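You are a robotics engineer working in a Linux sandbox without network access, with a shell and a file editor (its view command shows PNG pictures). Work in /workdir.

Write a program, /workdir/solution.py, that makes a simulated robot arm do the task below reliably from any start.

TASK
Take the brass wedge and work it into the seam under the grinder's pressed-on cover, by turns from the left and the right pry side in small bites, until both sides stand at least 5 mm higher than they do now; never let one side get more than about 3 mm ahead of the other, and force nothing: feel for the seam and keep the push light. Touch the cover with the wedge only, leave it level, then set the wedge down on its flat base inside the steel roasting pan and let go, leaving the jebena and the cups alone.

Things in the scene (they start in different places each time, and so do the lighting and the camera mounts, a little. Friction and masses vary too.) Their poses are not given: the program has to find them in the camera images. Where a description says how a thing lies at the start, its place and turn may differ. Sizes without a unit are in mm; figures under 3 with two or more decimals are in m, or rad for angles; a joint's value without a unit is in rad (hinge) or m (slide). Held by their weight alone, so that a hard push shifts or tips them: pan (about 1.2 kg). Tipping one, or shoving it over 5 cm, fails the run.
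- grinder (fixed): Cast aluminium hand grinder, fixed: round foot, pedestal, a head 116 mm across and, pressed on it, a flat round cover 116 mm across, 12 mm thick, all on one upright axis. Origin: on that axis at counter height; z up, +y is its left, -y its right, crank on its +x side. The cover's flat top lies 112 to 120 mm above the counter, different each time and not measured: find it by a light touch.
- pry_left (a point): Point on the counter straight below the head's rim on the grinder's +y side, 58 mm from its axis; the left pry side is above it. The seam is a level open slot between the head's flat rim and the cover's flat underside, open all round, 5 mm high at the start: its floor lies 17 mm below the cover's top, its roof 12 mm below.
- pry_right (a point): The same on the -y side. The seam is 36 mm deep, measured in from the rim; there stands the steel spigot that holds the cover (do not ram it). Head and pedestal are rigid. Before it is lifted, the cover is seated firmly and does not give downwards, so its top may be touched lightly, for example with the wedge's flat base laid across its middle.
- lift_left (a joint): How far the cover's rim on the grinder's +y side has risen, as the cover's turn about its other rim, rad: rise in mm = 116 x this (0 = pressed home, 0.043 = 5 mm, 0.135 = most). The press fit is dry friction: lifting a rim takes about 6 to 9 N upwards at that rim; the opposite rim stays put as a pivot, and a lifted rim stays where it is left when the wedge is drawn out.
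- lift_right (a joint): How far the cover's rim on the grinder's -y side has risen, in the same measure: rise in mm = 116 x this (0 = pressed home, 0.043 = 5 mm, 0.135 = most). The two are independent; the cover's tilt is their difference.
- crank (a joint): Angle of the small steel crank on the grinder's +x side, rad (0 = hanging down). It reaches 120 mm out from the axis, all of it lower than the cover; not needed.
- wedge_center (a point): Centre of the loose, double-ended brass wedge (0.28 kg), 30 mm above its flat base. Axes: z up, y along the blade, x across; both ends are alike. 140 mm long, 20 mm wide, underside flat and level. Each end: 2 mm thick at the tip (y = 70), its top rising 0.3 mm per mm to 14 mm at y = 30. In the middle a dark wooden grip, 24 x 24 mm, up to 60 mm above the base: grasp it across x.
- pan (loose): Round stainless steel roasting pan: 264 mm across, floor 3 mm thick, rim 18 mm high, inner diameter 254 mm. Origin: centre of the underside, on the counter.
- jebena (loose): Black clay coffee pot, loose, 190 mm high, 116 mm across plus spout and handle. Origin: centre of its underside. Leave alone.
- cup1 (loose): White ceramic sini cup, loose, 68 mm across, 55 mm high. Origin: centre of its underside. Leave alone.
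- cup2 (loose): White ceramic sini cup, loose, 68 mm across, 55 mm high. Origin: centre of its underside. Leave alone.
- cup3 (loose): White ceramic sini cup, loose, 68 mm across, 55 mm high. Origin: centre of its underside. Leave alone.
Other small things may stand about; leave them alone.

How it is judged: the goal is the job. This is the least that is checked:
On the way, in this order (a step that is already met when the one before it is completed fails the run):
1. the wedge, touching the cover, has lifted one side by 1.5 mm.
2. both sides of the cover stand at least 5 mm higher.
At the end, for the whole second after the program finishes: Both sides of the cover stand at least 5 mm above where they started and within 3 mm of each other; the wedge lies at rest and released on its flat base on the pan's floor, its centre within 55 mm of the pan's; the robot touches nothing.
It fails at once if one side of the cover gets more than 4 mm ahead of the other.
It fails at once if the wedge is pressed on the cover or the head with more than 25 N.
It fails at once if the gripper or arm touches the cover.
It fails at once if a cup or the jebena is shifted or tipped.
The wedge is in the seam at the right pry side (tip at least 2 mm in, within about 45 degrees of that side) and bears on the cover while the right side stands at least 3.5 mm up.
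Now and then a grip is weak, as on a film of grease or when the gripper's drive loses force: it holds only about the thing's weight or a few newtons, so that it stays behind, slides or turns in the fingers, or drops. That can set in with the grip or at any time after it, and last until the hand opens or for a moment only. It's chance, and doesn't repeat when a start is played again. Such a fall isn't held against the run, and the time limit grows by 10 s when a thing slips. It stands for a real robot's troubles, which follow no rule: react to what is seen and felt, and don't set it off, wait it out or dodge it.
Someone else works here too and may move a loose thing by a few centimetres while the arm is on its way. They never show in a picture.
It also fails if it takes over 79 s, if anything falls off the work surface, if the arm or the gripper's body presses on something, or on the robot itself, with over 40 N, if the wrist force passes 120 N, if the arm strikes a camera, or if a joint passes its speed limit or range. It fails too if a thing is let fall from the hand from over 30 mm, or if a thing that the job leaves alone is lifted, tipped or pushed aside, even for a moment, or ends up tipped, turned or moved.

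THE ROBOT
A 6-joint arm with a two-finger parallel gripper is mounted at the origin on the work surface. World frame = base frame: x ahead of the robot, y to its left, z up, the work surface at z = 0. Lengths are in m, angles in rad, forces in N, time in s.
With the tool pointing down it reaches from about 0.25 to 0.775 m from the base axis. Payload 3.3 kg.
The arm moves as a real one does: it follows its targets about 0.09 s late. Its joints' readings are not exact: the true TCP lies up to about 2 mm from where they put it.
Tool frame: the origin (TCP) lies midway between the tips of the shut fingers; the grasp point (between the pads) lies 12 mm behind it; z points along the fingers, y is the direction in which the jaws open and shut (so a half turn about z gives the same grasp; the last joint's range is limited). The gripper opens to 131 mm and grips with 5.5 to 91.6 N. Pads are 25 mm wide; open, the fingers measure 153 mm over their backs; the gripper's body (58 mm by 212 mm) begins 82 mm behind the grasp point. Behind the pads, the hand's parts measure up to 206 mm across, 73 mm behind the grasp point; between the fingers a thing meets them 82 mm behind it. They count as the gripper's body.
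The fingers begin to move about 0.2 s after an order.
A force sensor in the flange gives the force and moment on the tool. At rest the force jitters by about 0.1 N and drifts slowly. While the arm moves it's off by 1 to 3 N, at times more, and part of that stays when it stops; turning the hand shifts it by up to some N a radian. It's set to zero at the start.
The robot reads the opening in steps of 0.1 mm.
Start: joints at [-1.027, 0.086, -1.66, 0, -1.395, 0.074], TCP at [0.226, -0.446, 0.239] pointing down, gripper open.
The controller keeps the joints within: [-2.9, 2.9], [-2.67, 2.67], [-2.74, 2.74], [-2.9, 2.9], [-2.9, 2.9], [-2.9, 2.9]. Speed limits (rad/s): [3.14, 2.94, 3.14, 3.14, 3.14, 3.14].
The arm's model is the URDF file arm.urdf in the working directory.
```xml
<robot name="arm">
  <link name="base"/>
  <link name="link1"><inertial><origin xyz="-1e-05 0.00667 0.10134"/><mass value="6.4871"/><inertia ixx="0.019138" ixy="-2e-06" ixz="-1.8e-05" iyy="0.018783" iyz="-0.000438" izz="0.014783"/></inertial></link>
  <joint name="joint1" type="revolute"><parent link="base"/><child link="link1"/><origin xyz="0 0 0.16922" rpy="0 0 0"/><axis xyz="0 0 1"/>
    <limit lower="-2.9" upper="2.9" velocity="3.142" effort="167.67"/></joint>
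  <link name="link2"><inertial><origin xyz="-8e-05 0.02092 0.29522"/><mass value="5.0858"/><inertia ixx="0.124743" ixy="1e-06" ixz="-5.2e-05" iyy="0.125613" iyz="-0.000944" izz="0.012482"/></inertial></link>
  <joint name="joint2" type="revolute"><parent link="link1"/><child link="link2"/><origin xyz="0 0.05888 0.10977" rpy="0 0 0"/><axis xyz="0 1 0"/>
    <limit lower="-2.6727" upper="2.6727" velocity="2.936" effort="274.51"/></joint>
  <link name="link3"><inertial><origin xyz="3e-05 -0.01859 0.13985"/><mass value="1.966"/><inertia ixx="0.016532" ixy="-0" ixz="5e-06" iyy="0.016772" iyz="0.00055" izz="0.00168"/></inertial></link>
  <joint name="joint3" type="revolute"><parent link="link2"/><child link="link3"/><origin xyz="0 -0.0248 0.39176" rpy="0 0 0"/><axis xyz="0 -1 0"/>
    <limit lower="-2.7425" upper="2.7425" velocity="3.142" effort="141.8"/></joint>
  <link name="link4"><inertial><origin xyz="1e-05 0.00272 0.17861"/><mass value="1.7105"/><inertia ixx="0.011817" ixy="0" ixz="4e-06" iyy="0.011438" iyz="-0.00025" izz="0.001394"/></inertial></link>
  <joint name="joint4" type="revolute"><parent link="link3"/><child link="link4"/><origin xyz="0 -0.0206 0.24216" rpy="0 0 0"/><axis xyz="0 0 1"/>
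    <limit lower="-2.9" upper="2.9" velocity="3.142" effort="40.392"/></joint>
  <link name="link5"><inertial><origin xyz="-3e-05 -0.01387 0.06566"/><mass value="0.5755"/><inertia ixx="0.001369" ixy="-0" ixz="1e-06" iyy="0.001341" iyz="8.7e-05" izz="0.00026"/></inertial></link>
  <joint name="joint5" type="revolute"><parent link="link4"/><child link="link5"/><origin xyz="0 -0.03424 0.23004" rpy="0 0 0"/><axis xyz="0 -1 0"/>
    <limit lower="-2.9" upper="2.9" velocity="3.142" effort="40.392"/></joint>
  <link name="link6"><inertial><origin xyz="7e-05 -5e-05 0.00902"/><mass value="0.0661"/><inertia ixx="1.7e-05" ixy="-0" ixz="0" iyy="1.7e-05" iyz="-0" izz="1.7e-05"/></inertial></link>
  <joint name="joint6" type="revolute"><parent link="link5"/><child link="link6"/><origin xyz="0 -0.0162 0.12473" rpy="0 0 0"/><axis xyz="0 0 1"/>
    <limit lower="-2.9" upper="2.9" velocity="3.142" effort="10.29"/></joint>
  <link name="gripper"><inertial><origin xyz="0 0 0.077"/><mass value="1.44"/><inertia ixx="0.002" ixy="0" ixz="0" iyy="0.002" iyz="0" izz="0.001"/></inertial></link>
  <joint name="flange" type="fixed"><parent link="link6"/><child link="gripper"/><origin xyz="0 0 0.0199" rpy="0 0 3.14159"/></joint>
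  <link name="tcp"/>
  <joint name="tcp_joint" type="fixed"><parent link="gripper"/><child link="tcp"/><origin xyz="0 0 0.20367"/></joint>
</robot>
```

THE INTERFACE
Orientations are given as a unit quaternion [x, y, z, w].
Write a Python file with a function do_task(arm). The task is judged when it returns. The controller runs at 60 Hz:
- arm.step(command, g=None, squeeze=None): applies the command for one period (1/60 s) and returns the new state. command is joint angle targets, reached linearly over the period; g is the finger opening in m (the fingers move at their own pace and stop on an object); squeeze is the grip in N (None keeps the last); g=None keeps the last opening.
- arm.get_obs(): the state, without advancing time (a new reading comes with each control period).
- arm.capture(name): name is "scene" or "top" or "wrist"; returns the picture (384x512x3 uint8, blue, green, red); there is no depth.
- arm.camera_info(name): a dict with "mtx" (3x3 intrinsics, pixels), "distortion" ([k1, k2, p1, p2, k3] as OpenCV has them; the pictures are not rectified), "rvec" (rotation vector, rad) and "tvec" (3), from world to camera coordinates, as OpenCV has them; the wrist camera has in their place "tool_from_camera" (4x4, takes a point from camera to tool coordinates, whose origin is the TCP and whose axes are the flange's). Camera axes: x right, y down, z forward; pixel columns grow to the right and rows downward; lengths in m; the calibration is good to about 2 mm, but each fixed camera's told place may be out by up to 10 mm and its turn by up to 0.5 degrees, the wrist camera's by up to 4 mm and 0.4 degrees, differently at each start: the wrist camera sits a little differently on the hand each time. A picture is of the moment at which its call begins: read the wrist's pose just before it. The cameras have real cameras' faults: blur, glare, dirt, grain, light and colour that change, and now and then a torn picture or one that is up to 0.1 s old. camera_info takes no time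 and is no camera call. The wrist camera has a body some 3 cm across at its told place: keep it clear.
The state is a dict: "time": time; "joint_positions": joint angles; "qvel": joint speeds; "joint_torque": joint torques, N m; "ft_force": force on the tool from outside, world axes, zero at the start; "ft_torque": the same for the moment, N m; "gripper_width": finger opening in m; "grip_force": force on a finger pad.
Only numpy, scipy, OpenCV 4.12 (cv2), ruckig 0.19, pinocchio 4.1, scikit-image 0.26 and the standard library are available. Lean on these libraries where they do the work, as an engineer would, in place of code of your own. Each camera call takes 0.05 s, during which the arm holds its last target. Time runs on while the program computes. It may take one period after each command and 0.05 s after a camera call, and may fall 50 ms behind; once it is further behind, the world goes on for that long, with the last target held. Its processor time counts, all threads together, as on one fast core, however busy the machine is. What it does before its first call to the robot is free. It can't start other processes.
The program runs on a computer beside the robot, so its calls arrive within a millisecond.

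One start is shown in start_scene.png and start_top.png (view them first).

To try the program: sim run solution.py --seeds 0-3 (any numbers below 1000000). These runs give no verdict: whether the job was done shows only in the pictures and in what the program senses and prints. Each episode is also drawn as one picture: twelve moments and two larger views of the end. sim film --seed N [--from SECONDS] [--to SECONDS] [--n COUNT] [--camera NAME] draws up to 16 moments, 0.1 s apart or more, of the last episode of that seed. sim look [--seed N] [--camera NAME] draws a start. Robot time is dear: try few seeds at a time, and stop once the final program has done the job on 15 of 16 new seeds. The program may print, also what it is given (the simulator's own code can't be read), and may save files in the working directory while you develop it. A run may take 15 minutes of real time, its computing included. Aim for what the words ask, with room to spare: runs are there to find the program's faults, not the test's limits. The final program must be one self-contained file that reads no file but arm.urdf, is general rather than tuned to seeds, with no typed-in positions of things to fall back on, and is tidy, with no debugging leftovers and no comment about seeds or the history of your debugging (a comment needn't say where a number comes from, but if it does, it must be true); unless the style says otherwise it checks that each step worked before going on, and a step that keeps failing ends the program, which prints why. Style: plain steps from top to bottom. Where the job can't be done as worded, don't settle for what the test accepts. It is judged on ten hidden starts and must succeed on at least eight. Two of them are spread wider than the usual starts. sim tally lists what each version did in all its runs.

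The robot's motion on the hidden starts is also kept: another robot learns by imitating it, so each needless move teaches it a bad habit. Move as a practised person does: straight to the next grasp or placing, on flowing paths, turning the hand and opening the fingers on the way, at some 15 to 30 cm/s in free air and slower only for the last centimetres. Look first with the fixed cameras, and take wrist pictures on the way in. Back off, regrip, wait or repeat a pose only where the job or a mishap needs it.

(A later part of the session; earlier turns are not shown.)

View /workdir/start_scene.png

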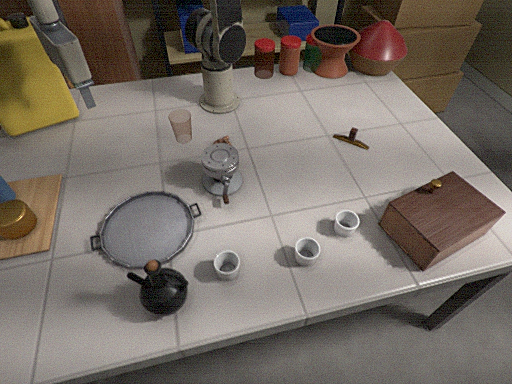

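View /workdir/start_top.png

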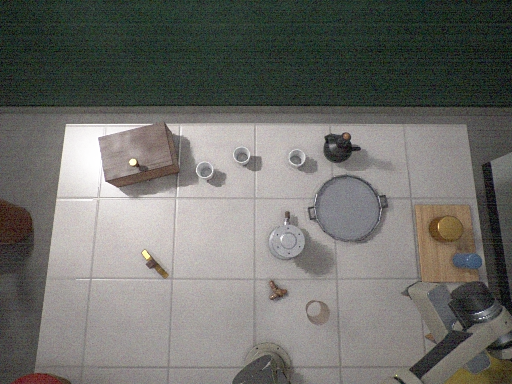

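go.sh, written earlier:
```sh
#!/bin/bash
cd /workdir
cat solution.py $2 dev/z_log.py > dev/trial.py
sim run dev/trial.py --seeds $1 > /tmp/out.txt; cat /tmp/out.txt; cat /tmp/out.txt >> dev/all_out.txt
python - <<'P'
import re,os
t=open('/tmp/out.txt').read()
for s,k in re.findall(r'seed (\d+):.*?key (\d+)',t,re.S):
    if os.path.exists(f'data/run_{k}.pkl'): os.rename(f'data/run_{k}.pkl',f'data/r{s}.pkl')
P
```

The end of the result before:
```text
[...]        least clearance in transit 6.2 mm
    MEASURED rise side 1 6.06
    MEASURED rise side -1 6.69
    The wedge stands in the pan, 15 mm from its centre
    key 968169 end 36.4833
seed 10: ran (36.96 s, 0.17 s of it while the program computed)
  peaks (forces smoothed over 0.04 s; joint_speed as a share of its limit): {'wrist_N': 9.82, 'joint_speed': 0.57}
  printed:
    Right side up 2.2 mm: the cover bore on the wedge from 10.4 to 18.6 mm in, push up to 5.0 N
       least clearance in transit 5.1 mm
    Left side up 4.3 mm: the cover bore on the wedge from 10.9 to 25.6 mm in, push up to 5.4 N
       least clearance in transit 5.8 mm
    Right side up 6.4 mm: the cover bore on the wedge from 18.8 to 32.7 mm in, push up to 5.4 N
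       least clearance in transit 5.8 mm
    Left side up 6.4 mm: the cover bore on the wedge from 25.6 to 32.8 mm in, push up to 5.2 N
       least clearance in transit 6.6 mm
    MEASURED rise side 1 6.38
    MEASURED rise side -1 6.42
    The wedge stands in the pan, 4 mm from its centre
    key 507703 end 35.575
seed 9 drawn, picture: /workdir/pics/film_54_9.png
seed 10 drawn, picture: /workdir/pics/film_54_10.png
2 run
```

```bash
cd /workdir && wc -l solution.py && cat solution.py | head -520
```

```bash
cd /workdir && sed -n '520,1400p' solution.py
```

```bash
cd /workdir && cat dev/go.sh dev/run.fn; ls dev; cat dev/y_weak.py; sim tally | tail -30
```

```text
1050 solution.py
"""Pry the grinder's cover up with the brass wedge, then stand the wedge in the pan.

The steps: look round, take the wedge, feel the cover's height, pry in four bites from alternate
sides, put the wedge away. The wedge has two ends, so the hand need not turn between the sides.
With its base on the seam's floor, the depth to which it is pushed sets the rise.

Units are m, rad, N and s. The hand points down; its pose is (x, y, z, heading), where the heading
is that of the tool's x axis: along the held blade, towards the wrist camera.
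"""
from collections import deque
from itertools import product

import cv2
import numpy as np
import pinocchio as pin
import ruckig
from scipy.interpolate import CubicSpline
from scipy.ndimage import gaussian_filter1d

cv2.setNumThreads(1)

# The things
COVER_RADIUS = 0.058
COVER_TOP_MIN, COVER_TOP_MAX = 0.112, 0.120
SCREW_RADIUS = 0.044            # of the ring of six dark screws on the cover, one above the crank
SEAM_FLOOR = 0.017              # below the top of the seated cover
SEAM_GAP = 0.005
BLADE_HALF, TIP_THICKNESS, SLOPE = 0.070, 0.002, 0.3
SHOULDER = (0.030, 0.014)       # where the slope ends: from the wedge's middle, above its base
GRIP_WIDTH, GRIP_TOP = 0.024, 0.060
PAN_FLOOR, CUP_HEIGHT, JEBENA_HEIGHT = 0.003, 0.055, 0.190
WORK_CENTRE, WORK_HALF = (0.52, 0.0), (0.36, 0.62)      # the stretch of counter that is searched
LEFT, RIGHT = 1, -1

# The robot
DT = 1 / 60
BODY, FINGERS = (0.090, 0.033), (0.040, 0.008)          # from above: half length and radius
GRASP_HEIGHT = 0.034            # TCP above the wedge's base: keeps the hand's body above the cover
OPENING, SQUEEZE, PINCH = 0.070, 80.0, 5.5

# The job
BITES = ((0.0, 0.0022), (0.0, 0.0043), (0.0022, 0.0064), (0.0043, 0.0064))    # rise before, after
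STAND_OFF = 0.016               # of the tip from the rim, between bites
GIVE = 0.0012                   # depth lost as arm, fingers and contacts yield to the push
HALF_TURN = np.radians(np.arange(0, 180, 10))


class Failure(Exception):
    """The job cannot go on."""


class Mishap(Exception):
    """A step went wrong in a way that a fresh grip on the wedge may cure."""


def direction(angle):
    return np.array([np.cos(angle), np.sin(angle)])


def nearest(angle, target, period=np.pi):
    """The equivalent of angle, modulo period, that lies nearest to target."""
    return angle + period * np.round((target - angle) / period)


# ---------------------------------------------------------------- seeing

class View:
    """A picture and the camera's pose. For the wrist camera, also the tool's pose and opening."""

    def __init__(self, image, info, tool=None, opening=None):
        self.image, self.mtx, self.distortion = image, info["mtx"], info["distortion"]
        self.tool, self.opening = tool, opening
        if tool is None:
            self.rot, self.shift = cv2.Rodrigues(info["rvec"])[0], info["tvec"]
        else:
            pose = np.linalg.inv(tool @ info["tool_from_camera"])
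            self.rot, self.shift = pose[:3, :3], pose[:3, 3]
        self.eye = -self.rot.T @ self.shift

    def tool_pixels(self, points):
        """Where points given in tool coordinates appear."""
        world = np.array(list(points)) @ self.tool[:3, :3].T + self.tool[:3, 3]
        rvec = cv2.Rodrigues(self.rot)[0]
        return cv2.projectPoints(world, rvec, self.shift, self.mtx, self.distortion)[0][:, 0]

    def unhidden(self):
        """1 where the picture shows the scene, 0 where it shows the robot's own hand."""
        mask = np.ones(self.image.shape[:2], np.float32)
        if self.tool is not None:
            parts = [product((0.024, -0.03), (-0.11, 0.11), (-0.094,))]
            for side in (-1, 1):
                inner, outer, slide = side * (self.opening / 2 + np.array([-0.004, 0.011, 0.055]))
                parts.append(product((-0.016, 0.016), (inner, outer), (0.003, -0.094)))
                parts.append(product((-0.016, 0.026), (inner, slide), (-0.085,)))
            for part in parts:
                outline = cv2.convexHull(self.tool_pixels(part).astype(np.int32))
                cv2.fillConvexPoly(mask, outline, 0)
        return mask


class Plan:
    """A view redrawn as a map of the level plane at height z: columns along x, rows along y."""

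    def __init__(self, view, centre, half, z, res):
        cells = np.round(np.broadcast_to(half, 2) / res).astype(int)
        self.res, self.corner = res, np.asarray(centre[:2]) - cells * res
        grid = np.array([[res, 0, self.corner[0]], [0, res, self.corner[1]], [0, 0, z]])
        to_camera = view.rot @ grid + np.outer(view.shift, [0, 0, 1])
        maps = cv2.initUndistortRectifyMap(view.mtx, view.distortion, np.linalg.inv(to_camera),
                                           np.eye(3), tuple(2 * cells + 1), cv2.CV_32FC1)
        colour = cv2.remap(view.image, *maps, cv2.INTER_LINEAR, borderMode=cv2.BORDER_REPLICATE)
        self.blue, self.green, self.red = cv2.split(np.log(colour.astype(np.float32) + 12))
        self.grey = (self.blue + self.green + self.red) / 3
        self.seen = cv2.remap(view.unhidden(), *maps, cv2.INTER_NEAREST)

    def blur(self, layer, sigma):
        return cv2.GaussianBlur(layer, (0, 0), sigma / self.res)

    def sample(self, layer, points):
        """The layer's values at points given as complex numbers x + iy."""
        cells = (np.atleast_2d(points) - complex(*self.corner)) / self.res
        return cv2.remap(layer, np.float32(cells.real), np.float32(cells.imag), cv2.INTER_LINEAR)

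    def peak(self, score, margin=0.0):
        """The place and value of the highest score that lies at least margin inside the map."""
        skip, (rows, columns) = int(margin / self.res), score.shape
        _, best, _, cell = cv2.minMaxLoc(score[skip:rows - skip, skip:columns - skip])
        return self.corner + (np.array(cell) + skip) * self.res, best

    def ring_score(self, radii):
        """For each cell, how well edges of either sign run along circles about it (0 to 1)."""
        grey = cv2.GaussianBlur(self.grey, (0, 0), 0.8)
        gx, gy = (cv2.Sobel(grey, -1, dx, 1 - dx, scale=1 / 8) for dx in (1, 0))
        weight = self.seen / (gx * gx + gy * gy + 0.02 ** 2)
        size = int(max(radii) / self.res) + 3
        y, x = np.mgrid[-size:size + 1, -size:size + 1]
        ring = sum(np.exp(-0.5 * (np.hypot(x, y) - radius / self.res) ** 2) for radius in radii)
        ring /= ring.sum()
        twice = 2 * np.arctan2(y, x)
        return (correlate((gx * gx - gy * gy) * weight, ring * np.cos(twice))
                + correlate(2 * gx * gy * weight, ring * np.sin(twice)))


def correlate(layer, kernel):
    return cv2.filter2D(layer, -1, np.float32(kernel), borderType=cv2.BORDER_CONSTANT)


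def find_pan(view, centre, reach):
    """The pan's centre and the score of its rim. The rim's fine lines tell it from its shadow."""
    plan = Plan(view, centre, np.add(reach, 0.14), 0.015, 0.004)
    centre, score = plan.peak(plan.ring_score((0.123, 0.133)), margin=0.14)
    plan = Plan(view, centre, 0.18, 0.016, 0.002)
    lines = np.minimum(abs(plan.blur(plan.grey, 0.0012) - plan.blur(plan.grey, 0.003)), 0.08)
    seen = cv2.erode(plan.seen, np.ones((5, 5)))
    rim = np.exp(-0.5 * ((np.hypot(*np.mgrid[-72:73, -72:73]) * plan.res - 0.129) / 0.004) ** 2)
    fit = correlate(lines * seen, rim) / (correlate(seen, rim) + 0.3 * rim.sum())
    return plan.peak(fit, margin=0.142)[0], score


def find_jebena(view):
    """The axis of the pot: a round patch much darker than what lies around it."""
    plan = Plan(view, WORK_CENTRE, WORK_HALF, 0.06, 0.006)
    around = [np.roll(plan.blur(plan.grey, 0.015), np.int32(15 * direction(angle)), (0, 1))
              for angle in np.arange(8) * np.pi / 4]
    contrast = np.sort(around, axis=0)[2] - plan.blur(plan.grey, 0.028)
    return plan.peak(contrast + 2 * plan.ring_score((0.058,)))[0]


def find_screws(plan, centre, reach, turns):
    """Fit the ring of screws: its centre, turn and scale, or None if it does not show."""
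    grey = plan.blur(plan.grey, 0.0022)
    xx, yy, xy = (cv2.Sobel(grey, -1, *order) for order in ((2, 0), (0, 2), (1, 1)))
    spots = np.maximum(xx + yy - np.hypot(xx - yy, 2 * xy), 1e-9)       # dark and round
    warmth = plan.blur(plan.red - plan.blue, 0.001)
    not_brass = np.float32(warmth < np.median(warmth) + 0.25)
    clear = plan.seen * cv2.erode(not_brass, np.ones((int(0.007 / plan.res) | 1,) * 2))

    # Search for the whole pattern; points in the plane are complex numbers here.
    pattern = SCREW_RADIUS * np.exp(1j * np.arange(6) * np.pi / 3)
    steps = np.arange(-reach, reach + 1e-6, 0.0015)
    centres = (complex(*centre) + steps + 1j * steps[:, None]).ravel()
    evidence, best = np.sqrt(spots) * clear, -1
    for turn in np.exp(1j * turns):
        score = plan.sample(evidence, centres[:, None] + turn * pattern).sum(1)
        if score.max() > best:
            best, screws = score.max(), centres[score.argmax()] + turn * pattern

    # Centre on each screw that shows, and fit without the faintest until the rest agree.
    steps = np.linspace(-0.003, 0.003, 13)
    patches = screws[:, None] + (steps + 1j * steps[:, None]).ravel()
    weights = plan.sample(spots, patches)
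    strength = weights.max(1) * (plan.sample(clear, screws)[0] > 0.5)
    weights = np.maximum(weights - weights.max(1, keepdims=True) / 2, 0)
    screws = (weights * patches).sum(1) / weights.sum(1)
    found = [i for i in np.argsort(-strength) if strength[i] > 0.25 * strength.max()]
    while len(found) >= 2:
        turn, middle = np.polyfit(pattern[found], screws[found], 1)
        if abs(screws - turn * pattern - middle)[found].max() < max(0.0006, 1.2 * plan.res):
            return np.array([middle.real, middle.imag]), np.angle(turn), abs(turn)
        found.pop()
    return None


def find_grinder(top, scene):
    """The grinder's axis and the direction of its crank."""
    z = (COVER_TOP_MIN + COVER_TOP_MAX) / 2
    plan, second = (Plan(view, WORK_CENTRE, WORK_HALF, z, 0.003) for view in (top, scene))
    circles = (COVER_RADIUS, 0.025)
    agreement = cv2.dilate(second.ring_score(circles), np.ones((17, 17)))
    centre, score = plan.peak(plan.ring_score(circles) + agreement)
    screws = find_screws(Plan(top, centre, 0.07, z, 0.0012), centre, 0.006, HALF_TURN / 3)
    if score < 0.6 or screws is None:
        return None
    centre, turn, _ = screws

    # The crank lies under the screw that has the shaft's edges and the red-brown knob beyond it.
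    plan = Plan(top, centre, 0.16, 0.075, 0.002)
    axis = complex(*centre)
    wood = 2 * plan.red - plan.green - plan.blue - plan.grey / 2
    knob = plan.blur(wood, 0.005) - plan.blur(wood, 0.015)
    edges = abs(plan.blur(plan.grey, 0.002) - plan.blur(plan.grey, 0.006))
    knob_area = np.linspace(0.098, 0.112, 4) + 1j * np.linspace(-0.03, 0.03, 21)[:, None]
    shaft_area = np.linspace(0.070, 0.085, 6) + 1j * np.linspace(-0.01, 0.01, 9)[:, None]
    turns = turn + np.arange(6) * np.pi / 3
    scores = [plan.sample(knob, axis + spin * knob_area).mean(1).max()
              * plan.sample(edges, axis + spin * shaft_area).mean() for spin in np.exp(1j * turns)]
    return centre, turns[np.argmax(scores)]


def wedge_parts(lying):
    """Corners of blade and grip as (along, left, up). lying is 0 for a wedge on its base, and 1 or
    -1 for one on its side with the grip to the left or right."""
    blade = np.array([(end * along, side * 0.010, up) for end, side in product((-1, 1), repeat=2)
                      for along, up in ((BLADE_HALF, 0), (BLADE_HALF, TIP_THICKNESS), SHOULDER)])
    sides = (-GRIP_WIDTH / 2, GRIP_WIDTH / 2)
    grip = np.array(list(product(sides, sides, (SHOULDER[1], GRIP_TOP))))
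    if lying:
        return [part[:, [0, 2, 1]] * (1, lying, 1) + (0, 0, 0.011) for part in (blade, grip)]
    return [blade, grip]


def match_wedge(view, centre, reach, headings, res, floor=0.0, lying=0):
    """Slide the wedge's outline over the warm-coloured parts of a view: (score, place, heading)."""
    z, size = floor + 0.007, int(0.095 / res)
    plan = Plan(view, centre, np.add(reach, size * res), z, res)
    if not plan.seen.any():
        return 0.0, np.array(centre), headings[0]
    yellow, red = plan.red - plan.blue, plan.red - plan.green
    yellow, red = (layer - np.median(layer[plan.seen > 0]) for layer in (yellow, red))
    evidence = (np.clip(np.maximum(yellow / 0.3, red / 0.15), 0, 1) - 0.4) * plan.seen
    near, far = (cv2.getStructuringElement(cv2.MORPH_ELLIPSE, (2 * round(r / res) + 1,) * 2)
                 for r in (0.002, 0.014))
    best = (-np.inf, None, None)
    for heading in headings:
        turn = pin.rpy.rpyToMatrix(0, 0, heading)
        shape = np.zeros((2 * size + 1,) * 2, np.uint8)
        for part in wedge_parts(lying):
            rays = part @ turn.T + (*centre, floor) - view.eye
            flat = view.eye[:2] + rays[:, :2] * (z - view.eye[2]) / rays[:, 2:]
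            cells = np.int32(16 * ((flat - centre) / res + size))
            cv2.fillConvexPoly(shape, cv2.convexHull(cells), 1, shift=4)
        around = cv2.dilate(shape, far) - cv2.dilate(shape, near)
        kernel = np.float32(shape / shape.sum() - around / around.sum())
        _, score, _, cell = cv2.minMaxLoc(cv2.matchTemplate(evidence, kernel, cv2.TM_CCORR))
        if score > best[0]:
            best = (score, plan.corner + (np.array(cell) + size) * res, heading)
    return best


def find_wedge(views, centre, reach, floor=0.0, lying=0):
    """Each view's best match, scored by all the views: a list of (score, place, heading)."""
    matches = []
    for view in views:
        _, place, heading = match_wedge(view, centre, reach, HALF_TURN, 0.004, floor, lying)
        headings = heading + np.array([-0.08, 0, 0.08])
        scores = [match_wedge(v, place, 0.024, headings, 0.003, floor, lying)[0] for v in views]
        matches.append(((max(scores) + np.mean(scores)) / 2, place, heading))
    return matches


def best_of(matches):
    return max(matches, key=lambda match: match[0])


def held_across(view):
    """Where the camera puts the held blade's centre line, along the tool's y axis."""
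    acrosses = np.linspace(-0.02, 0.02, 81)
    columns, rows = view.tool_pixels((0.05, y, GRASP_HEIGHT - 0.008) for y in acrosses).T
    row = int(rows.mean())
    blue, green, red = np.log(view.image[row - 10:row + 10].mean(0) + 12).T
    warmth = np.interp(columns, np.arange(len(blue)), (green + red) / 2 - blue)
    return np.median(acrosses[warmth > (warmth.min() + warmth.max()) / 2])


def held_along(view, tip_row):
    """Where the camera puts the held wedge's centre, along the tool's x axis."""
    alongs = np.linspace(0.02, -0.02, 9)
    rows = view.tool_pixels((BLADE_HALF + x, 0, GRASP_HEIGHT - TIP_THICKNESS) for x in alongs)[:, 1]
    return np.interp(tip_row, rows, alongs)


def wedge_marks(view, across):
    """Three marks on the held wedge: its tip, the line where its slope ends and the far top edge
    of its grip. For each, picture rows and how strongly the mark shows in them."""
    places = ((BLADE_HALF, TIP_THICKNESS), SHOULDER, (-GRIP_WIDTH / 2, GRIP_TOP))
    pixels = view.tool_pixels((along, across, GRASP_HEIGHT - up) for along, up in places)
    tip, line, grip = (np.log(view.image[:, column - 9:column + 10].mean(1) + 12)
                       for column in pixels[:, 0].astype(int))
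    strengths = (gaussian_filter1d(tip @ (-1, 0.5, 0.5), 1.5, order=1),
                 gaussian_filter1d(gaussian_filter1d(line.mean(1), 0.7, order=2) ** 2, 1.2) ** 0.5,
                 gaussian_filter1d(grip @ (-1, 1.4, 0), 1.5, order=1))
    marks = []
    for strength, row in zip(strengths, pixels[:, 1]):
        rows = row + np.arange(-20, 20, 0.1)
        marks.append((rows, CubicSpline(np.arange(len(strength)), strength)(rows)))
    return marks


def marks_moved(view, across, rows_then, covered):
    """Whether the marks show somewhere else than in the rows where they were.
    covered is 1 when the end on the camera's side is at the seam, -1 when the other end is."""
    usable, faintest = (covered != 1, True, covered != -1), (0.03, 0.08, 0.04)
    marks, in_place = wedge_marks(view, across), False
    for (rows, strength), row, use, faint in zip(marks, rows_then, usable, faintest):
        here = strength[abs(rows - row) < 1.2].max(initial=0)
        best = strength[rows > row - 3].max() if covered == 1 else strength.max()
        if use and best > faint and here < 0.45 * best:
            return True
        in_place |= use and here > faint / 2
    return not in_place


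# ---------------------------------------------------------------- moving

class Stroke:
    """A straight, jerk-limited shift of the hand's pose. Overlapping strokes make a curve."""

    def __init__(self, shift, speed):
        self.shift, self.start = np.array(shift, float), 0.0
        self.length = max(np.linalg.norm(self.shift[:3]), 0.2 * abs(self.shift[3]), 1e-6)
        limits = ruckig.InputParameter(1)
        limits.current_position, limits.target_position = [0.0], [self.length]
        limits.max_velocity, limits.max_acceleration, limits.max_jerk = [speed], [0.8], [5.0]
        self.profile = ruckig.Trajectory(1)
        ruckig.Ruckig(1).calculate(limits, self.profile)
        self.duration = self.profile.duration

    def done(self, time):
        """The share of the shift that is made by this time."""
        elapsed = np.clip(time - self.start, 0, self.duration)
        return self.profile.at_time(elapsed)[0][0] / self.length

    def time_at(self, distance):
        """The time at which this distance has been covered."""
        times = self.start + np.linspace(0, self.duration, 30)
        return np.interp(distance, [self.done(time) * self.length for time in times], times)


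class Hand:
    """Plays strokes on the arm, one control period at a time, and keeps what it senses."""

    def __init__(self, arm):
        self.model = pin.buildModelFromUrdf("arm.urdf")
        self.data, self.frame = self.model.createData(), self.model.getFrameId("tcp")
        self.arm, self.forces = arm, deque(maxlen=18)
        self.sense(arm.get_obs())
        self.joints = self.obs["joint_positions"].copy()
        self.pose = np.append(self.tcp, np.arctan2(self.tool[1, 0], self.tool[0, 0]))
        self.lean = 0.0                         # about the jaws' axis, away from straight down
        self.velocity, self.strokes = np.zeros(4), []
        self.clock = self.owed = 0.0
        self.opening, self.squeeze = None, SQUEEZE
        self.holding = None                     # the width of what the fingers hold
        self.firm = False                       # whether the grip has kept its force so far

    def sense(self, obs):
        pin.framesForwardKinematics(self.model, self.data, obs["joint_positions"])
        self.obs, self.tool = obs, self.data.oMf[self.frame].homogeneous.copy()
        self.tcp, self.width = self.tool[:3, 3], obs["gripper_width"]
        self.forces.append(obs["ft_force"])

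    def force(self, periods=2):
        return np.mean(list(self.forces)[-periods:], axis=0)

    def jolt(self):
        """The force that has come on within the last tenth of a second."""
        return self.forces[-1] - np.median(list(self.forces)[:12], axis=0)

    def solve(self, pose):
        goal = pin.SE3(pin.rpy.rpyToMatrix(np.pi, -self.lean, pose[3]), pose[:3].copy())
        joints = self.joints.copy()
        for _ in range(4):
            jacobian = pin.computeFrameJacobian(self.model, self.data, joints, self.frame)
            pin.framesForwardKinematics(self.model, self.data, joints)
            error = pin.log6(self.data.oMf[self.frame].actInv(goal)).vector
            joints += np.linalg.solve(jacobian, error)
        in_range = np.all(abs(joints) < self.model.upperPositionLimit - 0.02)
        if np.linalg.norm(error) > 1e-4 or not in_range:
            raise Failure(f"the pose {pose.round(3)} is out of reach")
        return joints

    def step(self, velocity=(0, 0, 0, 0), span=DT):
        """Advance the strokes, and the pose at the given velocity, for one control period."""
        span, self.owed = span + self.owed, 0.0
        shift = np.array(velocity, float) * span
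        for stroke in self.strokes:
            shift += stroke.shift * (stroke.done(self.clock + span) - stroke.done(self.clock))
        self.clock += span
        self.strokes = [s for s in self.strokes if s.start + s.duration > self.clock]
        self.pose, self.velocity = self.pose + shift, shift / span
        self.joints = self.solve(self.pose)
        self.sense(self.arm.step(self.joints, self.opening, self.squeeze))

    def look(self, camera="wrist"):
        """Take a picture. Strokes run ahead before the camera's pause and catch up after it."""
        if self.strokes:
            self.step(span=2.5 * DT)
            self.owed = 1.5 * DT
        self.sense(self.arm.get_obs())
        mount = (self.tool, self.width) if camera == "wrist" else ()
        return View(self.arm.capture(camera), self.arm.camera_info(camera), *mount)

    def goal(self):
        """The pose at which the pending strokes end."""
        return self.pose + sum(s.shift * (1 - s.done(self.clock)) for s in self.strokes)

    def add(self, shift, speed, start=0.0):
        """Lay a stroke over the pending ones, from now or from a later time."""
        stroke = Stroke(shift, speed)
        stroke.start = max(start, self.clock)
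        self.strokes.append(stroke)
        return stroke

    def steer(self, place, heading):
        """Bend the path so that it ends over this place, with this heading."""
        goal = self.goal()
        return self.add((*(place - goal[:2]), 0, heading - goal[3]), 0.25)

    def arc(self, goal, clear, rise, room, descent=0.2):
        """Plan an arc to goal that is above the height clear, by up to rise, wherever it is
        further than room from its two ends. Returns its level and its downward stroke."""
        origin = self.goal()
        height = max(origin[2], goal[2], clear + rise)
        up = self.add((0, 0, height - origin[2], 0), 0.25)
        across = self.add((goal - origin) * (1, 1, 0, 1), 0.27)
        down = self.add((0, 0, goal[2] - height, 0), descent, up.start + up.duration)
        across.start += max(0, up.time_at(clear - origin[2]) - across.time_at(room))
        down.start += max(0, across.time_at(across.length - room) - down.time_at(height - clear))
        return across, down

    def run(self, until=None, early=0.0):
        """Follow the strokes up to a time, or to their end; stop if something goes wrong."""
        if until is None:
            until = max((s.start + s.duration for s in self.strokes), default=self.clock)
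        while self.clock < until - early:
            self.step()
            if np.linalg.norm(self.jolt()) > 12 and np.linalg.norm(self.force()) > 14:
                raise Mishap("bumped into something")
            self.check_hold()

    def check_hold(self):
        if self.holding and abs(self.width - self.holding) > 0.003:
            self.holding, self.firm = None, False
            raise Mishap("the wedge has left the fingers")
        if self.firm and self.obs["grip_force"] < self.squeeze / 2:
            self.firm = False
            raise Mishap("the grip has gone weak")

    def brake(self):
        """Drop the pending strokes and come to rest."""
        self.strokes, velocity = [], self.velocity
        if np.linalg.norm(self.jolt()) > 8:
            self.forces.extend([self.forces[-1]] * self.forces.maxlen)
            self.relax()
            return
        for share in np.linspace(1, 0, 2 + int(40 * np.linalg.norm(velocity[:3])))[1:]:
            self.step(velocity * share)

    def relax(self):
        """Take the target back to where the hand is, which ends any push."""
        self.strokes, self.pose = [], np.append(self.tcp, self.pose[3])
        self.step()

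    def rise_to(self, height):
        self.add((0, 0, max(height - self.goal()[2], 0), 0), 0.2)

    def lean_to(self, angle):
        start = self.lean
        for share in (1 - np.cos(np.linspace(0, np.pi, 70))) / 2:
            self.lean = start + share * (angle - start)
            self.step()

    def grasp(self, height, width, squeeze=SQUEEZE):
        """Sink to this height, closing the fingers in time on something of this width."""
        self.add((0, 0, height - self.goal()[2], 0), 0.11)
        self.run(early=0.25)
        self.opening, self.squeeze = 0.0, squeeze
        deadline = self.clock + 1.2
        while self.clock < deadline and (self.strokes or self.width > width + 0.002):
            self.run(self.clock + DT)
        self.run(self.clock + 0.07)
        if abs(self.width - width) > 0.002:
            raise Mishap("the fingers did not close on the wedge")
        self.holding, self.firm = width, True

    def let_go(self):
        start, deadline = self.width, self.clock + 1
        self.opening = start + OPENING - GRIP_WIDTH
        self.holding, self.firm = None, False
        while self.width < start + 0.012 and self.clock < deadline:
            self.step()

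    def feel_down(self, highest, lowest):
        """Sink until the wedge is borne from below, which should be between these TCP heights.
        Returns whether that happened."""
        while self.tcp[2] > lowest:
            speed = np.interp(self.tcp[2] - highest, (0.004, 0.008), (0.008, 0.018))
            self.step((0, 0, -speed, 0))
            self.check_hold()
            if self.jolt()[2] > 2.5 and self.velocity[2] > -0.02:
```

```text
            if self.jolt()[2] > 2.5 and self.velocity[2] > -0.02:
                self.relax()
                return True
        return False


# ---------------------------------------------------------------- planning

class Job:
    """What is known about the things, and how far the work has got."""

    def __init__(self, hand):
        self.hand = hand
        self.grinder = self.jebena = self.pan = None    # places on the counter
        self.crank = None                               # direction of the grinder's +x side
        self.heading = None                             # of the hand while prying
        self.rest = None                                # place and heading where the wedge lay
        self.offset = (0.0, 0.0)                        # of the held wedge, along tool x and y
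        self.base = GRASP_HEIGHT                        # TCP height above the held wedge's base
        self.marks = None                               # picture rows; None if the grip is in doubt
        self.cover_top = COVER_TOP_MAX                  # of the seated cover
        self.rise = {LEFT: 0.0, RIGHT: 0.0}             # up to which the wedge was felt to lift
        self.pried = False

    def cover_height(self):
        return self.cover_top + max(self.rise.values())

    def bad_grip(self, reason):
        """A mishap after which the wedge has to be set down and grasped anew."""
        self.marks = None
        return Mishap(reason)


class Seam:
    """One pry side, in terms of where the TCP has to be."""

    def __init__(self, job, side):
        self.hand, self.side = job.hand, side
        along, left = direction(job.heading), direction(job.heading + np.pi / 2)
        self.outward = side * direction(nearest(job.heading, job.crank + np.pi / 2))
        self.end = -np.sign(self.outward @ along)       # 1 if the end on the camera's side goes in
        centred = job.grinder - job.offset[0] * along + job.offset[1] * left
        self.rim = centred + (COVER_RADIUS + BLADE_HALF) * self.outward
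        self.floor = job.base + job.cover_top - SEAM_FLOOR
        self.approach = np.array([*(self.rim + STAND_OFF * self.outward),
                                  self.floor + self.height(-STAND_OFF), job.heading])

    @staticmethod
    def height(depth):
        """Of the wedge's base above the floor: it sinks to mid-seam for the tip, then settles."""
        return np.interp(depth, (-0.012, -0.005, 0.0, 0.005), (0.0025, 0.0015, 0.0015, 0.0002))

    def depth(self):
        """How far the tip is inside the rim."""
        return (self.rim - self.hand.tcp[:2]) @ self.outward

    def withdraw(self, stand_off=STAND_OFF):
        """Start drawing the wedge out. Returns once the path may turn upwards."""
        self.hand.relax()
        depth = self.depth()
        out = self.hand.add((*(max(depth + stand_off, 0) * self.outward), 0.001, 0), 0.10)
        while self.hand.clock < out.time_at(depth + 0.001):
            self.hand.step()


def depth_for(rise):
    """How deep the wedge is in the seam when it fills the gap of a side with this rise."""
    return (SEAM_GAP + rise - TIP_THICKNESS) / SLOPE


def distance_to_path(point, start, end):
    along = np.clip((point - start) @ (end - start) / (np.sum((end - start) ** 2) + 1e-9), 0, 1)
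    return np.linalg.norm(start + along * (end - start) - point)


def wrist_turn(place, heading):
    """About what the last joint reads with the hand over this place."""
    return np.arctan2(place[1], place[0]) + 0.07 - heading


def pry_line(job):
    """Direction of the left pry side, skewed by as little as keeps the hand off the jebena."""
    def merit(line):
        reach = 0.2 * direction(line)
        room = distance_to_path(job.jebena, job.grinder - reach, job.grinder + reach)
        return min(room, 0.125) - 0.01 * abs(line - left)
    left = job.crank + np.pi / 2
    return max(left + np.radians(np.arange(-20, 21, 2)), key=merit)


def pan_heading(job):
    """The least turn of the hand that keeps its long body off the jebena at the pan."""
    def merit(heading):
        body = BODY[0] * direction(heading + np.pi / 2)
        room = distance_to_path(job.jebena, job.pan - body, job.pan + body)
        return min(room, 0.145) - 0.005 * abs(heading - job.hand.pose[3])
    headings = job.hand.pose[3] + np.radians(np.arange(-90, 91, 5))
    return max((h for h in headings if abs(wrist_turn(job.pan, h)) < 2.7), key=merit)


def headroom(job, place):
    """The TCP height at which the held wedge clears what stands on the way to this place."""
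    start = job.hand.goal()[:2]
    knob = job.grinder + 0.1 * direction(job.crank)
    if distance_to_path(job.jebena, start, place) < 0.13:
        return job.base + JEBENA_HEIGHT + 0.01
    if (distance_to_path(job.grinder, start, place) < 0.135
            or distance_to_path(knob, start, place) < 0.11):
        return job.base + job.cover_height() + 0.005
    return job.base + CUP_HEIGHT + 0.02


def clears_grinder(job, place, heading, part):
    """Whether this part of the hand, low over this place, stays off the grinder and its crank."""
    ends = [place + side * part[0] * direction(heading + np.pi / 2) for side in (1, -1)]
    knob = job.grinder + 0.09 * direction(job.crank)
    return min(distance_to_path(job.grinder, *ends) - COVER_RADIUS,
               distance_to_path(knob, *ends) - 0.035) > part[1] + 0.006


# ---------------------------------------------------------------- step 1: look round

def survey(job):
    """Find everything with the fixed cameras, and choose which way the hand will face."""
    hand = job.hand
    for _ in range(5):
        top, scene = hand.look("top"), hand.look("scene")
        grinder = find_grinder(top, scene)
        job.pan, pan_score = find_pan(top, WORK_CENTRE, WORK_HALF)
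        score, place, heading = best_of(find_wedge((top, scene), WORK_CENTRE, WORK_HALF))
        if grinder and pan_score > 0.4 and score > 0.48:
            break
    else:
        raise Failure("the fixed cameras do not show the grinder, the pan and the wedge")
    job.grinder, job.crank = grinder
    job.jebena = find_jebena(top)

    # Either end of the wedge will do: take the headings that turn the hand least.
    line = pry_line(job)
    sides = [job.grinder + side * 0.15 * direction(line) for side in (LEFT, RIGHT)]
    turns = np.pi * np.arange(-3, 4)
    choices = [(abs(grasp - hand.pose[3]) + abs(pry - grasp), grasp, pry)
               for grasp in heading + turns if abs(wrist_turn(place, grasp)) < 2.5
               for pry in line + turns if all(abs(wrist_turn(side, pry)) < 2.7 for side in sides)]
    _, heading, job.heading = min(choices)
    job.rest = place, heading


# ---------------------------------------------------------------- step 2: take the wedge

def sight_wedge(hand, floor, lying=0):
    """Bend the path by a wrist picture of the wedge. Returns the stroke, or None if not seen."""
    view, goal = hand.look(), hand.goal()
    headings = goal[3] + np.linspace(-0.5, 0.5, 9)
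    _, place, heading = match_wedge(view, goal[:2], 0.066, headings, 0.003, floor, lying)
    headings = heading + np.linspace(-0.08, 0.08, 7)
    score, place, heading = match_wedge(view, place, 0.006, headings, 0.0015, floor, lying)
    return hand.steer(place, heading) if score > (0.6 if lying else 0.36) else None


def reach_for_wedge(job, place, heading, floor=0.0, lying=0):
    """Bring the open fingers down over the wedge, guided by the wrist camera."""
    hand = job.hand
    hand.opening = OPENING
    hover = floor + GRIP_TOP + 0.022
    straight_down = (np.linalg.norm(place - hand.goal()[:2]) < 0.03
                     and np.linalg.norm(place - job.grinder) > 0.15)
    clear = hover if straight_down else max(hover, 0.175)
    across, down = hand.arc(np.array([*place, hover, heading]), clear, 0.0, 0.025, descent=0.17)
    hand.run(across.time_at(across.length - 0.012))
    sight_wedge(hand, floor, lying)
    hand.run(max(hand.clock + 0.3, down.time_at(down.length - 0.02)))
    for _ in range(4):
        correction = sight_wedge(hand, floor, lying)
        if correction and correction.length < 0.012:
            return
        hand.run(hand.clock + (correction.duration if correction else 0.2))
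    raise Mishap("the wedge is not under the hand")


def close_on_wedge(job, floor=0.0):
    """Grasp the grip and note how the wedge sits in the fingers while it still stands level."""
    hand, job.marks = job.hand, None
    hand.grasp(floor + GRASP_HEIGHT, GRIP_WIDTH)
    job.base = hand.tcp[2] - floor
    hand.run(hand.clock + 0.03)
    view = hand.look()
    across = held_across(view)
    job.marks = [rows[strength.argmax()] for rows, strength in wedge_marks(view, across)]
    job.offset = held_along(view, job.marks[0]), across
    if abs(job.offset[0]) > 0.009:
        raise job.bad_grip("the wedge sits off centre in the fingers")


def pick_up_wedge(job):
    hand = job.hand
    if not hand.holding:
        reach_for_wedge(job, *job.rest)
        job.rest = hand.goal()[:2], hand.goal()[3]
        close_on_wedge(job)


def check_grip(job, covered=0):
    """Make sure, by the wrist camera, that the wedge still sits as it was grasped."""
    for _ in range(2):
        view = job.hand.look()
        if not marks_moved(view, job.offset[1], job.marks, covered):
            return view
    raise job.bad_grip("the wedge has slipped in the fingers")


# ---------------------------------------------------------------- step 3: feel the cover

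def touch_cover(job):
    """Lay the wedge lightly across the cover for its height, and see its exact place from there."""
    hand = job.hand
    goal = np.array([*job.grinder, job.base + COVER_TOP_MAX + 0.005, job.heading])
    across, down = hand.arc(goal, headroom(job, job.grinder), 0.022, 0.025)
    hand.run(across.start)
    check_grip(job)
    hand.run(down.start + down.duration, early=0.1)
    if not hand.feel_down(job.base + COVER_TOP_MAX, job.base + COVER_TOP_MIN - 0.006):
        raise job.bad_grip("felt no cover under the wedge")
    top = hand.tcp[2] - job.base + 0.0002
    for _ in range(3):
        view = check_grip(job)
        screws = find_screws(Plan(view, job.grinder, 0.085, top, 0.0007), job.grinder, 0.03,
                             job.crank + np.radians(np.arange(-6, 7, 2)))
        if screws and abs(screws[2] - 1) < 0.04:
            break
    else:
        raise job.bad_grip("the wrist camera does not show the cover's screws")

    # The scale of the screws' ring takes out the error in the camera's height.
    centre, turn, scale = screws
    job.grinder = view.eye[:2] + (centre - view.eye[:2]) / scale
    job.crank = nearest(turn, job.crank, np.pi / 3)
    job.heading = nearest(pry_line(job), job.heading)
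    job.cover_top = top


# ---------------------------------------------------------------- step 4: pry by turns

def push_in(job, seam, risen, rise):
    """Slide the wedge along the seam's floor until the side has gone from risen to rise.
    Returns False if the tip meets the rim instead of the seam."""
    hand = job.hand
    onset, end = depth_for(risen), depth_for(rise) + GIVE
    zero, speed, above = hand.force(6), 0.0, seam.height(seam.depth())
    next_look, deadline = hand.clock, hand.clock + 7
    loads = []
    while (depth := seam.depth()) < end:
        if depth < -0.004:
            zero = hand.force(6)
        force = hand.force() - zero
        push = force[:2] @ seam.outward
        if depth < 0.005 and push > 3.5:
            return False
        if push > 14 or abs(force[2]) > 12 or hand.clock > deadline:
            raise job.bad_grip("the wedge does not go in with a light push")
        if push > 2:
            job.rise[seam.side] = max(job.rise[seam.side], rise - SLOPE * (end - depth))
            loads.append((depth, push))

        # Follow the planned height, yielding readily to the floor and a little to the cover.
        above, last = seam.height(depth), above
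        error = seam.floor + above - hand.tcp[2]
        climb = (above - last) / DT + error * np.interp(depth, (-0.008, -0.003), (0, 2.5))
        if depth > 0.001:
            climb += 0.0011 * max(force[2] - 1, 0) + 0.0003 * min(force[2] + 1, 0)

        # Go slowly at the rim and under the load; the tip enters only at the right height.
        wanted = np.interp(depth, (-0.009, -0.004, 0.006, 0.009), (0.035, 0.014, 0.014, 0.03))
        wanted = min(wanted, max(0.014, 4 * (onset - depth)), max(0.005, 5 * (end - depth)))
        if -0.003 < depth < 0 and abs(error) > 0.001:
            wanted = 0.0
        speed += np.clip(wanted - speed, -0.2 * DT, 0.2 * DT)

        hand.step((*(-speed * seam.outward), np.clip(climb, -0.012, 0.012), 0))
        hand.check_hold()
        if hand.clock > next_look and not hand.strokes and abs(depth) > 0.004:
            check_grip(job, seam.end)
            next_look = hand.clock + 0.3

    check_grip(job, seam.end)
    if job.rise[seam.side] < rise - 0.0006:
        raise job.bad_grip("the wedge did not bear on the cover")
    if loads:
        print(f"{'Left' if seam.side == LEFT else 'Right'} side up {1000 * rise:.1f} mm: the cover "
              f"bore on the wedge from {1000 * loads[0][0]:.1f} to {1000 * depth:.1f} mm in, "
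              f"push up to {np.max(loads, axis=0)[1]:.1f} N")
    return True


def take_bite(job, side, risen, rise):
    """Carry the wedge over to one side, feel its way into the seam and raise that side."""
    hand, seam = job.hand, Seam(job, side)
    hand.arc(seam.approach, headroom(job, seam.approach[:2]), 0.009, 0.010)
    if seam.depth() > 0.2:                              # it is just leaving the opposite side
        hand.run(hand.clock + 0.15)
        check_grip(job, -seam.end)
    hand.run(early=0.12)
    expected = seam.floor
    for higher in (0, -0.0015, 0.0015, -0.003, 0.003):
        seam.floor = expected + higher
        if push_in(job, seam, risen, rise):
            seam.withdraw()
            return
        print("The tip met the rim; feeling for the seam at another height")
        seam.withdraw(0.006)
        hand.run()
    raise job.bad_grip("the tip does not find the seam")


# ---------------------------------------------------------------- step 5: put the wedge away

def sight_pan(job, camera):
    place, score = find_pan(job.hand.look(camera), job.pan, 0.08)
    if score > 0.28:
        job.pan = place


def put_wedge_in_pan(job):
    """Stand the wedge in the middle of the pan, let go, lift the hand clear and look."""
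    hand = job.hand
    if hand.holding:
        sight_pan(job, "top")
        goal = np.array([*job.pan, job.base + PAN_FLOOR + 0.006, pan_heading(job)])
        across, _ = hand.arc(goal, headroom(job, job.pan), 0.009, 0.015, descent=0.17)
        hand.run(across.time_at(across.length - 0.004))
        sight_pan(job, "wrist")
        if np.linalg.norm(job.pan - goal[:2]) > 0.018:
            hand.steer(job.pan, goal[3])
        hand.run(early=0.1)
        if not hand.feel_down(job.base + PAN_FLOOR, job.base - 0.004):
            raise job.bad_grip("felt no pan under the wedge")
        hand.let_go()
    hand.rise_to(0.105)
    hand.run()
    sight_pan(job, "wrist")
    view, headings = hand.look(), hand.pose[3] + HALF_TURN
    (score, place, _), *toppled = (match_wedge(view, job.pan, 0.06, headings, 0.003, PAN_FLOOR, way)
                                   for way in (0, 1, -1))
    off_centre = np.linalg.norm(place - job.pan)
    if score < max(0.4, best_of(toppled)[0]) or off_centre > 0.042:
        raise Mishap("the wedge does not stand in the middle of the pan")
    print(f"The wedge stands in the pan, {1000 * off_centre:.0f} mm from its centre")


# ---------------------------------------------------------------- after a mishap

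def back_off(job):
    """If the held wedge may be under the cover or the head, draw it straight out."""
    hand = job.hand
    radial = hand.tcp[:2] - job.grinder
    distance = np.linalg.norm(radial)
    if 0.07 < distance < 0.15 and hand.tcp[2] < job.base + job.cover_top - 0.005:
        hand.relax()
        hand.rise_to(job.base + 0.03)
        hand.run(early=0.2)
        hand.add((*(radial * (0.158 / distance - 1)), 0, 0), 0.08)
        hand.run(early=0.1)


def set_down(job):
    """Put the held wedge where it lay or in the pan, whichever is nearer. Returns that height."""
    hand, (place, heading), floor = job.hand, job.rest, 0.0
    hand.firm, job.marks = False, None
    back_off(job)
    if np.linalg.norm(job.pan - hand.tcp[:2]) < np.linalg.norm(place - hand.tcp[:2]):
        sight_pan(job, "top")
        place, heading, floor = job.pan, pan_heading(job), PAN_FLOOR
    standing, sag = floor + job.base, 0.025             # a wedge that has slipped hangs lower
    if np.linalg.norm(place - hand.pose[:2]) < 0.025:
        hand.add((0, 0, min(standing + sag - hand.pose[2], 0), 0), 0.15)
    else:
        goal = np.array([*place, standing + sag, heading])
        hand.arc(goal, headroom(job, place) + sag, 0.005, 0.01)
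    hand.run(early=0.1)
    hand.feel_down(standing, standing)
    hand.let_go()
    return floor


def find_lost_wedge(job):
    """Search for the wedge on the counter, in the seam and on the cover.
    Returns its place and heading, the height that it rests at, and how it lies."""
    hand = job.hand
    hand.opening = OPENING
    for height in (0.11, 0.26):
        hand.rise_to(height)
        hand.run(hand.clock + 0.55)
        hand.run()
        views = [hand.look(camera) for camera in ("wrist", "top", "scene")]

        # Height, ways to lie, where to search, least and most distance from the grinder's axis.
        rests = [(0.0, (0, 1, -1), hand.tcp[:2], 0.18, 0.07, np.inf)]
        if np.linalg.norm(hand.tcp[:2] - job.grinder) < 0.2:
            rests += [(job.cover_top - SEAM_FLOOR - 0.008, (0,), job.grinder, 0.124, 0.085, 0.125),
                      (job.cover_height(), (0, 1, -1), job.grinder, 0.06, 0.0, 0.062)]
        matches = [(*match, floor, lying) for floor, ways, centre, reach, least, most in rests
                   for lying in ways for match in find_wedge(views, centre, reach, floor, lying)
                   if least <= np.linalg.norm(match[1] - job.grinder) < most]
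        if matches and best_of(matches)[0] > 0.5:
            _, place, heading, floor, lying = best_of(matches)
            if floor == 0 and np.linalg.norm(place - job.pan) < 0.1:
                floor = PAN_FLOOR
            grasp = nearest(heading, hand.pose[3])
            if abs(wrist_turn(place, grasp)) > 2.5:
                grasp = nearest(heading, wrist_turn(place, 0))
            return place, grasp, floor, lying * round(np.cos(grasp - heading))
    raise Failure("cannot find the wedge again")


def stand_up(job, floor, lying):
    """From above a wedge on its side: lift it by the top corner of its grip, pinched so lightly
    that it swings most of the way upright, and lean the hand for the rest.
    If the grinder leaves no room for that, carry the wedge to a free spot instead."""
    hand, job.marks = job.hand, None
    heading = hand.goal()[3]
    left = direction(heading + np.pi / 2)
    place, towards_grip = hand.goal()[:2] + job.offset[1] * left, lying * left
    corner, middle = place + GRIP_TOP * towards_grip, place + GRIP_TOP / 2 * towards_grip
    across = nearest(heading + np.pi / 2, wrist_turn(place, 0))
    if floor > 0.1 or all(clears_grinder(job, spot, across, BODY)
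                          for spot in (corner, place, place - 0.05 * towards_grip)):
        hand.steer(corner, across)
        hand.run(early=0.2)
        hand.grasp(floor + 0.014, GRIP_WIDTH, PINCH)
        hand.firm = False
        hand.add((*(-0.045 * towards_grip), 0.05, 0), 0.08)
        hand.run()
        hand.squeeze = SQUEEZE
        try:
            hand.lean_to(0.5 * (towards_grip @ direction(across)))
            hand.feel_down(floor + 0.054, floor + 0.04)
            hand.let_go()
        finally:
            hand.lean_to(0.0)
    elif clears_grinder(job, middle, heading, BODY):
        hand.opening = GRIP_TOP + 0.03
        hand.steer(middle, heading)
        hand.run(early=0.2)
        hand.grasp(floor + 0.007, GRIP_TOP)
        job.base = hand.tcp[2] - floor
        set_down(job)
    else:
        raise Failure("the wedge lies on its side, too near the grinder for the hand")


def fetch_lost_wedge(job):
    """Find the wedge, stand it up if need be and grasp it, unless it is where it belongs."""
    for _ in range(4):
        place, heading, floor, lying = find_lost_wedge(job)
        from_pan = np.linalg.norm(place - job.pan)
        if job.pried and not lying and from_pan < 0.03:
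            return
        low = floor < 0.05
        if low and not clears_grinder(job, place, heading, FINGERS):
            raise Failure("the wedge lies too near the grinder for the fingers")
        reach_for_wedge(job, place, heading, floor, lying)
        if lying:
            stand_up(job, floor, lying)
            continue
        cramped = low and not clears_grinder(job, place, heading, BODY)
        close_on_wedge(job, floor + 0.01 if cramped else floor)
        if cramped or np.linalg.norm(place - job.grinder) < 0.145 or 0.055 < from_pan < 0.2:
            job.marks = None                            # it may not have stood level there
        return
    raise Failure("cannot stand the wedge on its base")


def regain_grip(job):
    """Get the wedge firmly and squarely into the fingers again."""
    hand = job.hand
    hand.firm = False
    hand.brake()
    hand.check_hold()
    if hand.holding:
        back_off(job)
    else:
        fetch_lost_wedge(job)
        if not hand.holding:
            return
    if job.marks and hand.obs["grip_force"] > 0.8 * SQUEEZE:
        check_grip(job)
        hand.firm = True
        return
    floor = set_down(job)
    if job.pried and floor == PAN_FLOOR:
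        return
    hand.run(hand.clock + 0.2)
    if not sight_wedge(hand, floor):
        raise Mishap("the wedge does not stand where it was set down")
    hand.run(early=0.2)
    close_on_wedge(job, floor)


def attempt(step, job, *arguments):
    """Do a step; after a mishap, regain the grip on the wedge and do the step again."""
    mishap = None
    for _ in range(7):
        try:
            if mishap:
                regain_grip(job)
            return step(job, *arguments)
        except Mishap as error:
            mishap = error
            print(f"At {job.hand.obs['time']:.1f} s, in {step.__name__}: {mishap}")
    raise Failure(f"{step.__name__} keeps failing: {mishap}")


# ---------------------------------------------------------------- the task

def do_task(arm):
    job = Job(Hand(arm))
    try:
        survey(job)
        attempt(pick_up_wedge, job)
        attempt(touch_cover, job)

        # Begin on the side away from the pan, so that the last bite ends next to it.
        side = RIGHT if (job.pan - job.grinder) @ direction(job.crank + np.pi / 2) > 0 else LEFT
        for risen, rise in BITES:
            attempt(take_bite, job, side, risen, rise)
            side = -side
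        job.pried = True

        attempt(put_wedge_in_pan, job)
    except Failure as failure:
        print(f"Stopped: {failure}")
```

```text
#!/bin/bash
cd /workdir
cat solution.py $2 dev/z_log.py > dev/trial.py
sim run dev/trial.py --seeds $1 > /tmp/out.txt; cat /tmp/out.txt; cat /tmp/out.txt >> dev/all_out.txt
python - <<'P'
import re,os
t=open('/tmp/out.txt').read()
for s,k in re.findall(r'seed (\d+):.*?key (\d+)',t,re.S):
    if os.path.exists(f'data/run_{k}.pkl'): os.rename(f'data/run_{k}.pkl',f'data/r{s}.pkl')
P
run () 
{ 
    ( cat dev/y_drop.py;
    echo "DROPS = $2" ) > dev/y_tmp.py;
    dev/go.sh $1 dev/y_tmp.py | grep -v drawn
}
a_head.py
all_out.txt
b_vision.py
c_motion.py
crops.py
d_task.py
e1.py
e1_body.py
go.sh
grab.py
id.py
id2.py
id3.py
lost.py
mk.py
mot.py
off.py
p1.py
p2.py
p3.py
pl.py
pn.py
pn2.py
pn3.py
run.fn
sv.py
tr.py
trial.py
v1.py
v2.py
v3.py
v4.py
vis.py
y_clear.py
y_drop.py
y_measure.py
y_tmp.py
y_weak.py
z_log.py

_survey, _step = survey, Hand.step
JOB = []; WEAK = [0]
def survey(job): JOB.append(job); _survey(job)
def step(self, *a, **k):
    j = JOB[0] if JOB else None
    if j and WEAK[0] == 0 and max(j.rise.values()) > 0.003: WEAK[0] = 1; print('INJECT weak', self.obs['time'])
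    if WEAK[0] == 1 and self.opening: WEAK[0] = 2
    keep = self.squeeze
    if WEAK[0] == 1: self.squeeze = 5.5
    _step(self, *a, **k); self.squeeze = keep
Hand.step = step
versions 1-7: 31 runs
version 8, dev/trial.py: 1 runs, on seeds 3; peak wrist force 12 N, highest fall 0 mm, largest shift of a thing to be left alone 0 mm
version 9, dev/trial.py: 3 runs, on seeds 0-2; peak wrist force 12 N, highest fall 0 mm, largest shift of a thing to be left alone 0 mm
version 10, dev/trial.py: 4 runs, on seeds 1-2,11,20; peak wrist force 15 N, highest fall 0 mm, largest shift of a thing to be left alone 0 mm
version 11, dev/trial.py: 6 runs, on seeds 4-9; peak wrist force 12 N, highest fall 0 mm, largest shift of a thing to be left alone 0 mm
version 12, dev/trial.py: 1 runs, on seeds 12; peak wrist force 5 N, highest fall 109 mm, largest shift of a thing to be left alone 0 mm
version 13, dev/trial.py: 1 runs, on seeds 13; peak wrist force 58 N, highest fall 62 mm, largest shift of a thing to be left alone 0 mm
version 14, dev/trial.py: 1 runs, on seeds 12; peak wrist force 5 N, highest fall 109 mm, largest shift of a thing to be left alone 0 mm
version 15, dev/trial.py: 1 runs, on seeds 12; peak wrist force 5 N, highest fall 109 mm, largest shift of a thing to be left alone 0 mm
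version 16, dev/trial.py: 1 runs, on seeds 12; peak wrist force 10 N, highest fall 97 mm, largest shift of a thing to be left alone 0 mm
version 17, dev/trial.py: 1 runs, on seeds 13; peak wrist force 14 N, highest fall 80 mm, largest shift of a thing to be left alone 0 mm
version 18, dev/trial.py: 1 runs, on seeds 16; peak wrist force 10 N, highest fall 0 mm, largest shift of a thing to be left alone 0 mm
version 19, dev/trial.py: 2 runs, on seeds 9-10; peak wrist force 10 N, highest fall 0 mm, largest shift of a thing to be left alone 0 mm
The program as it stands hasn't run.
```

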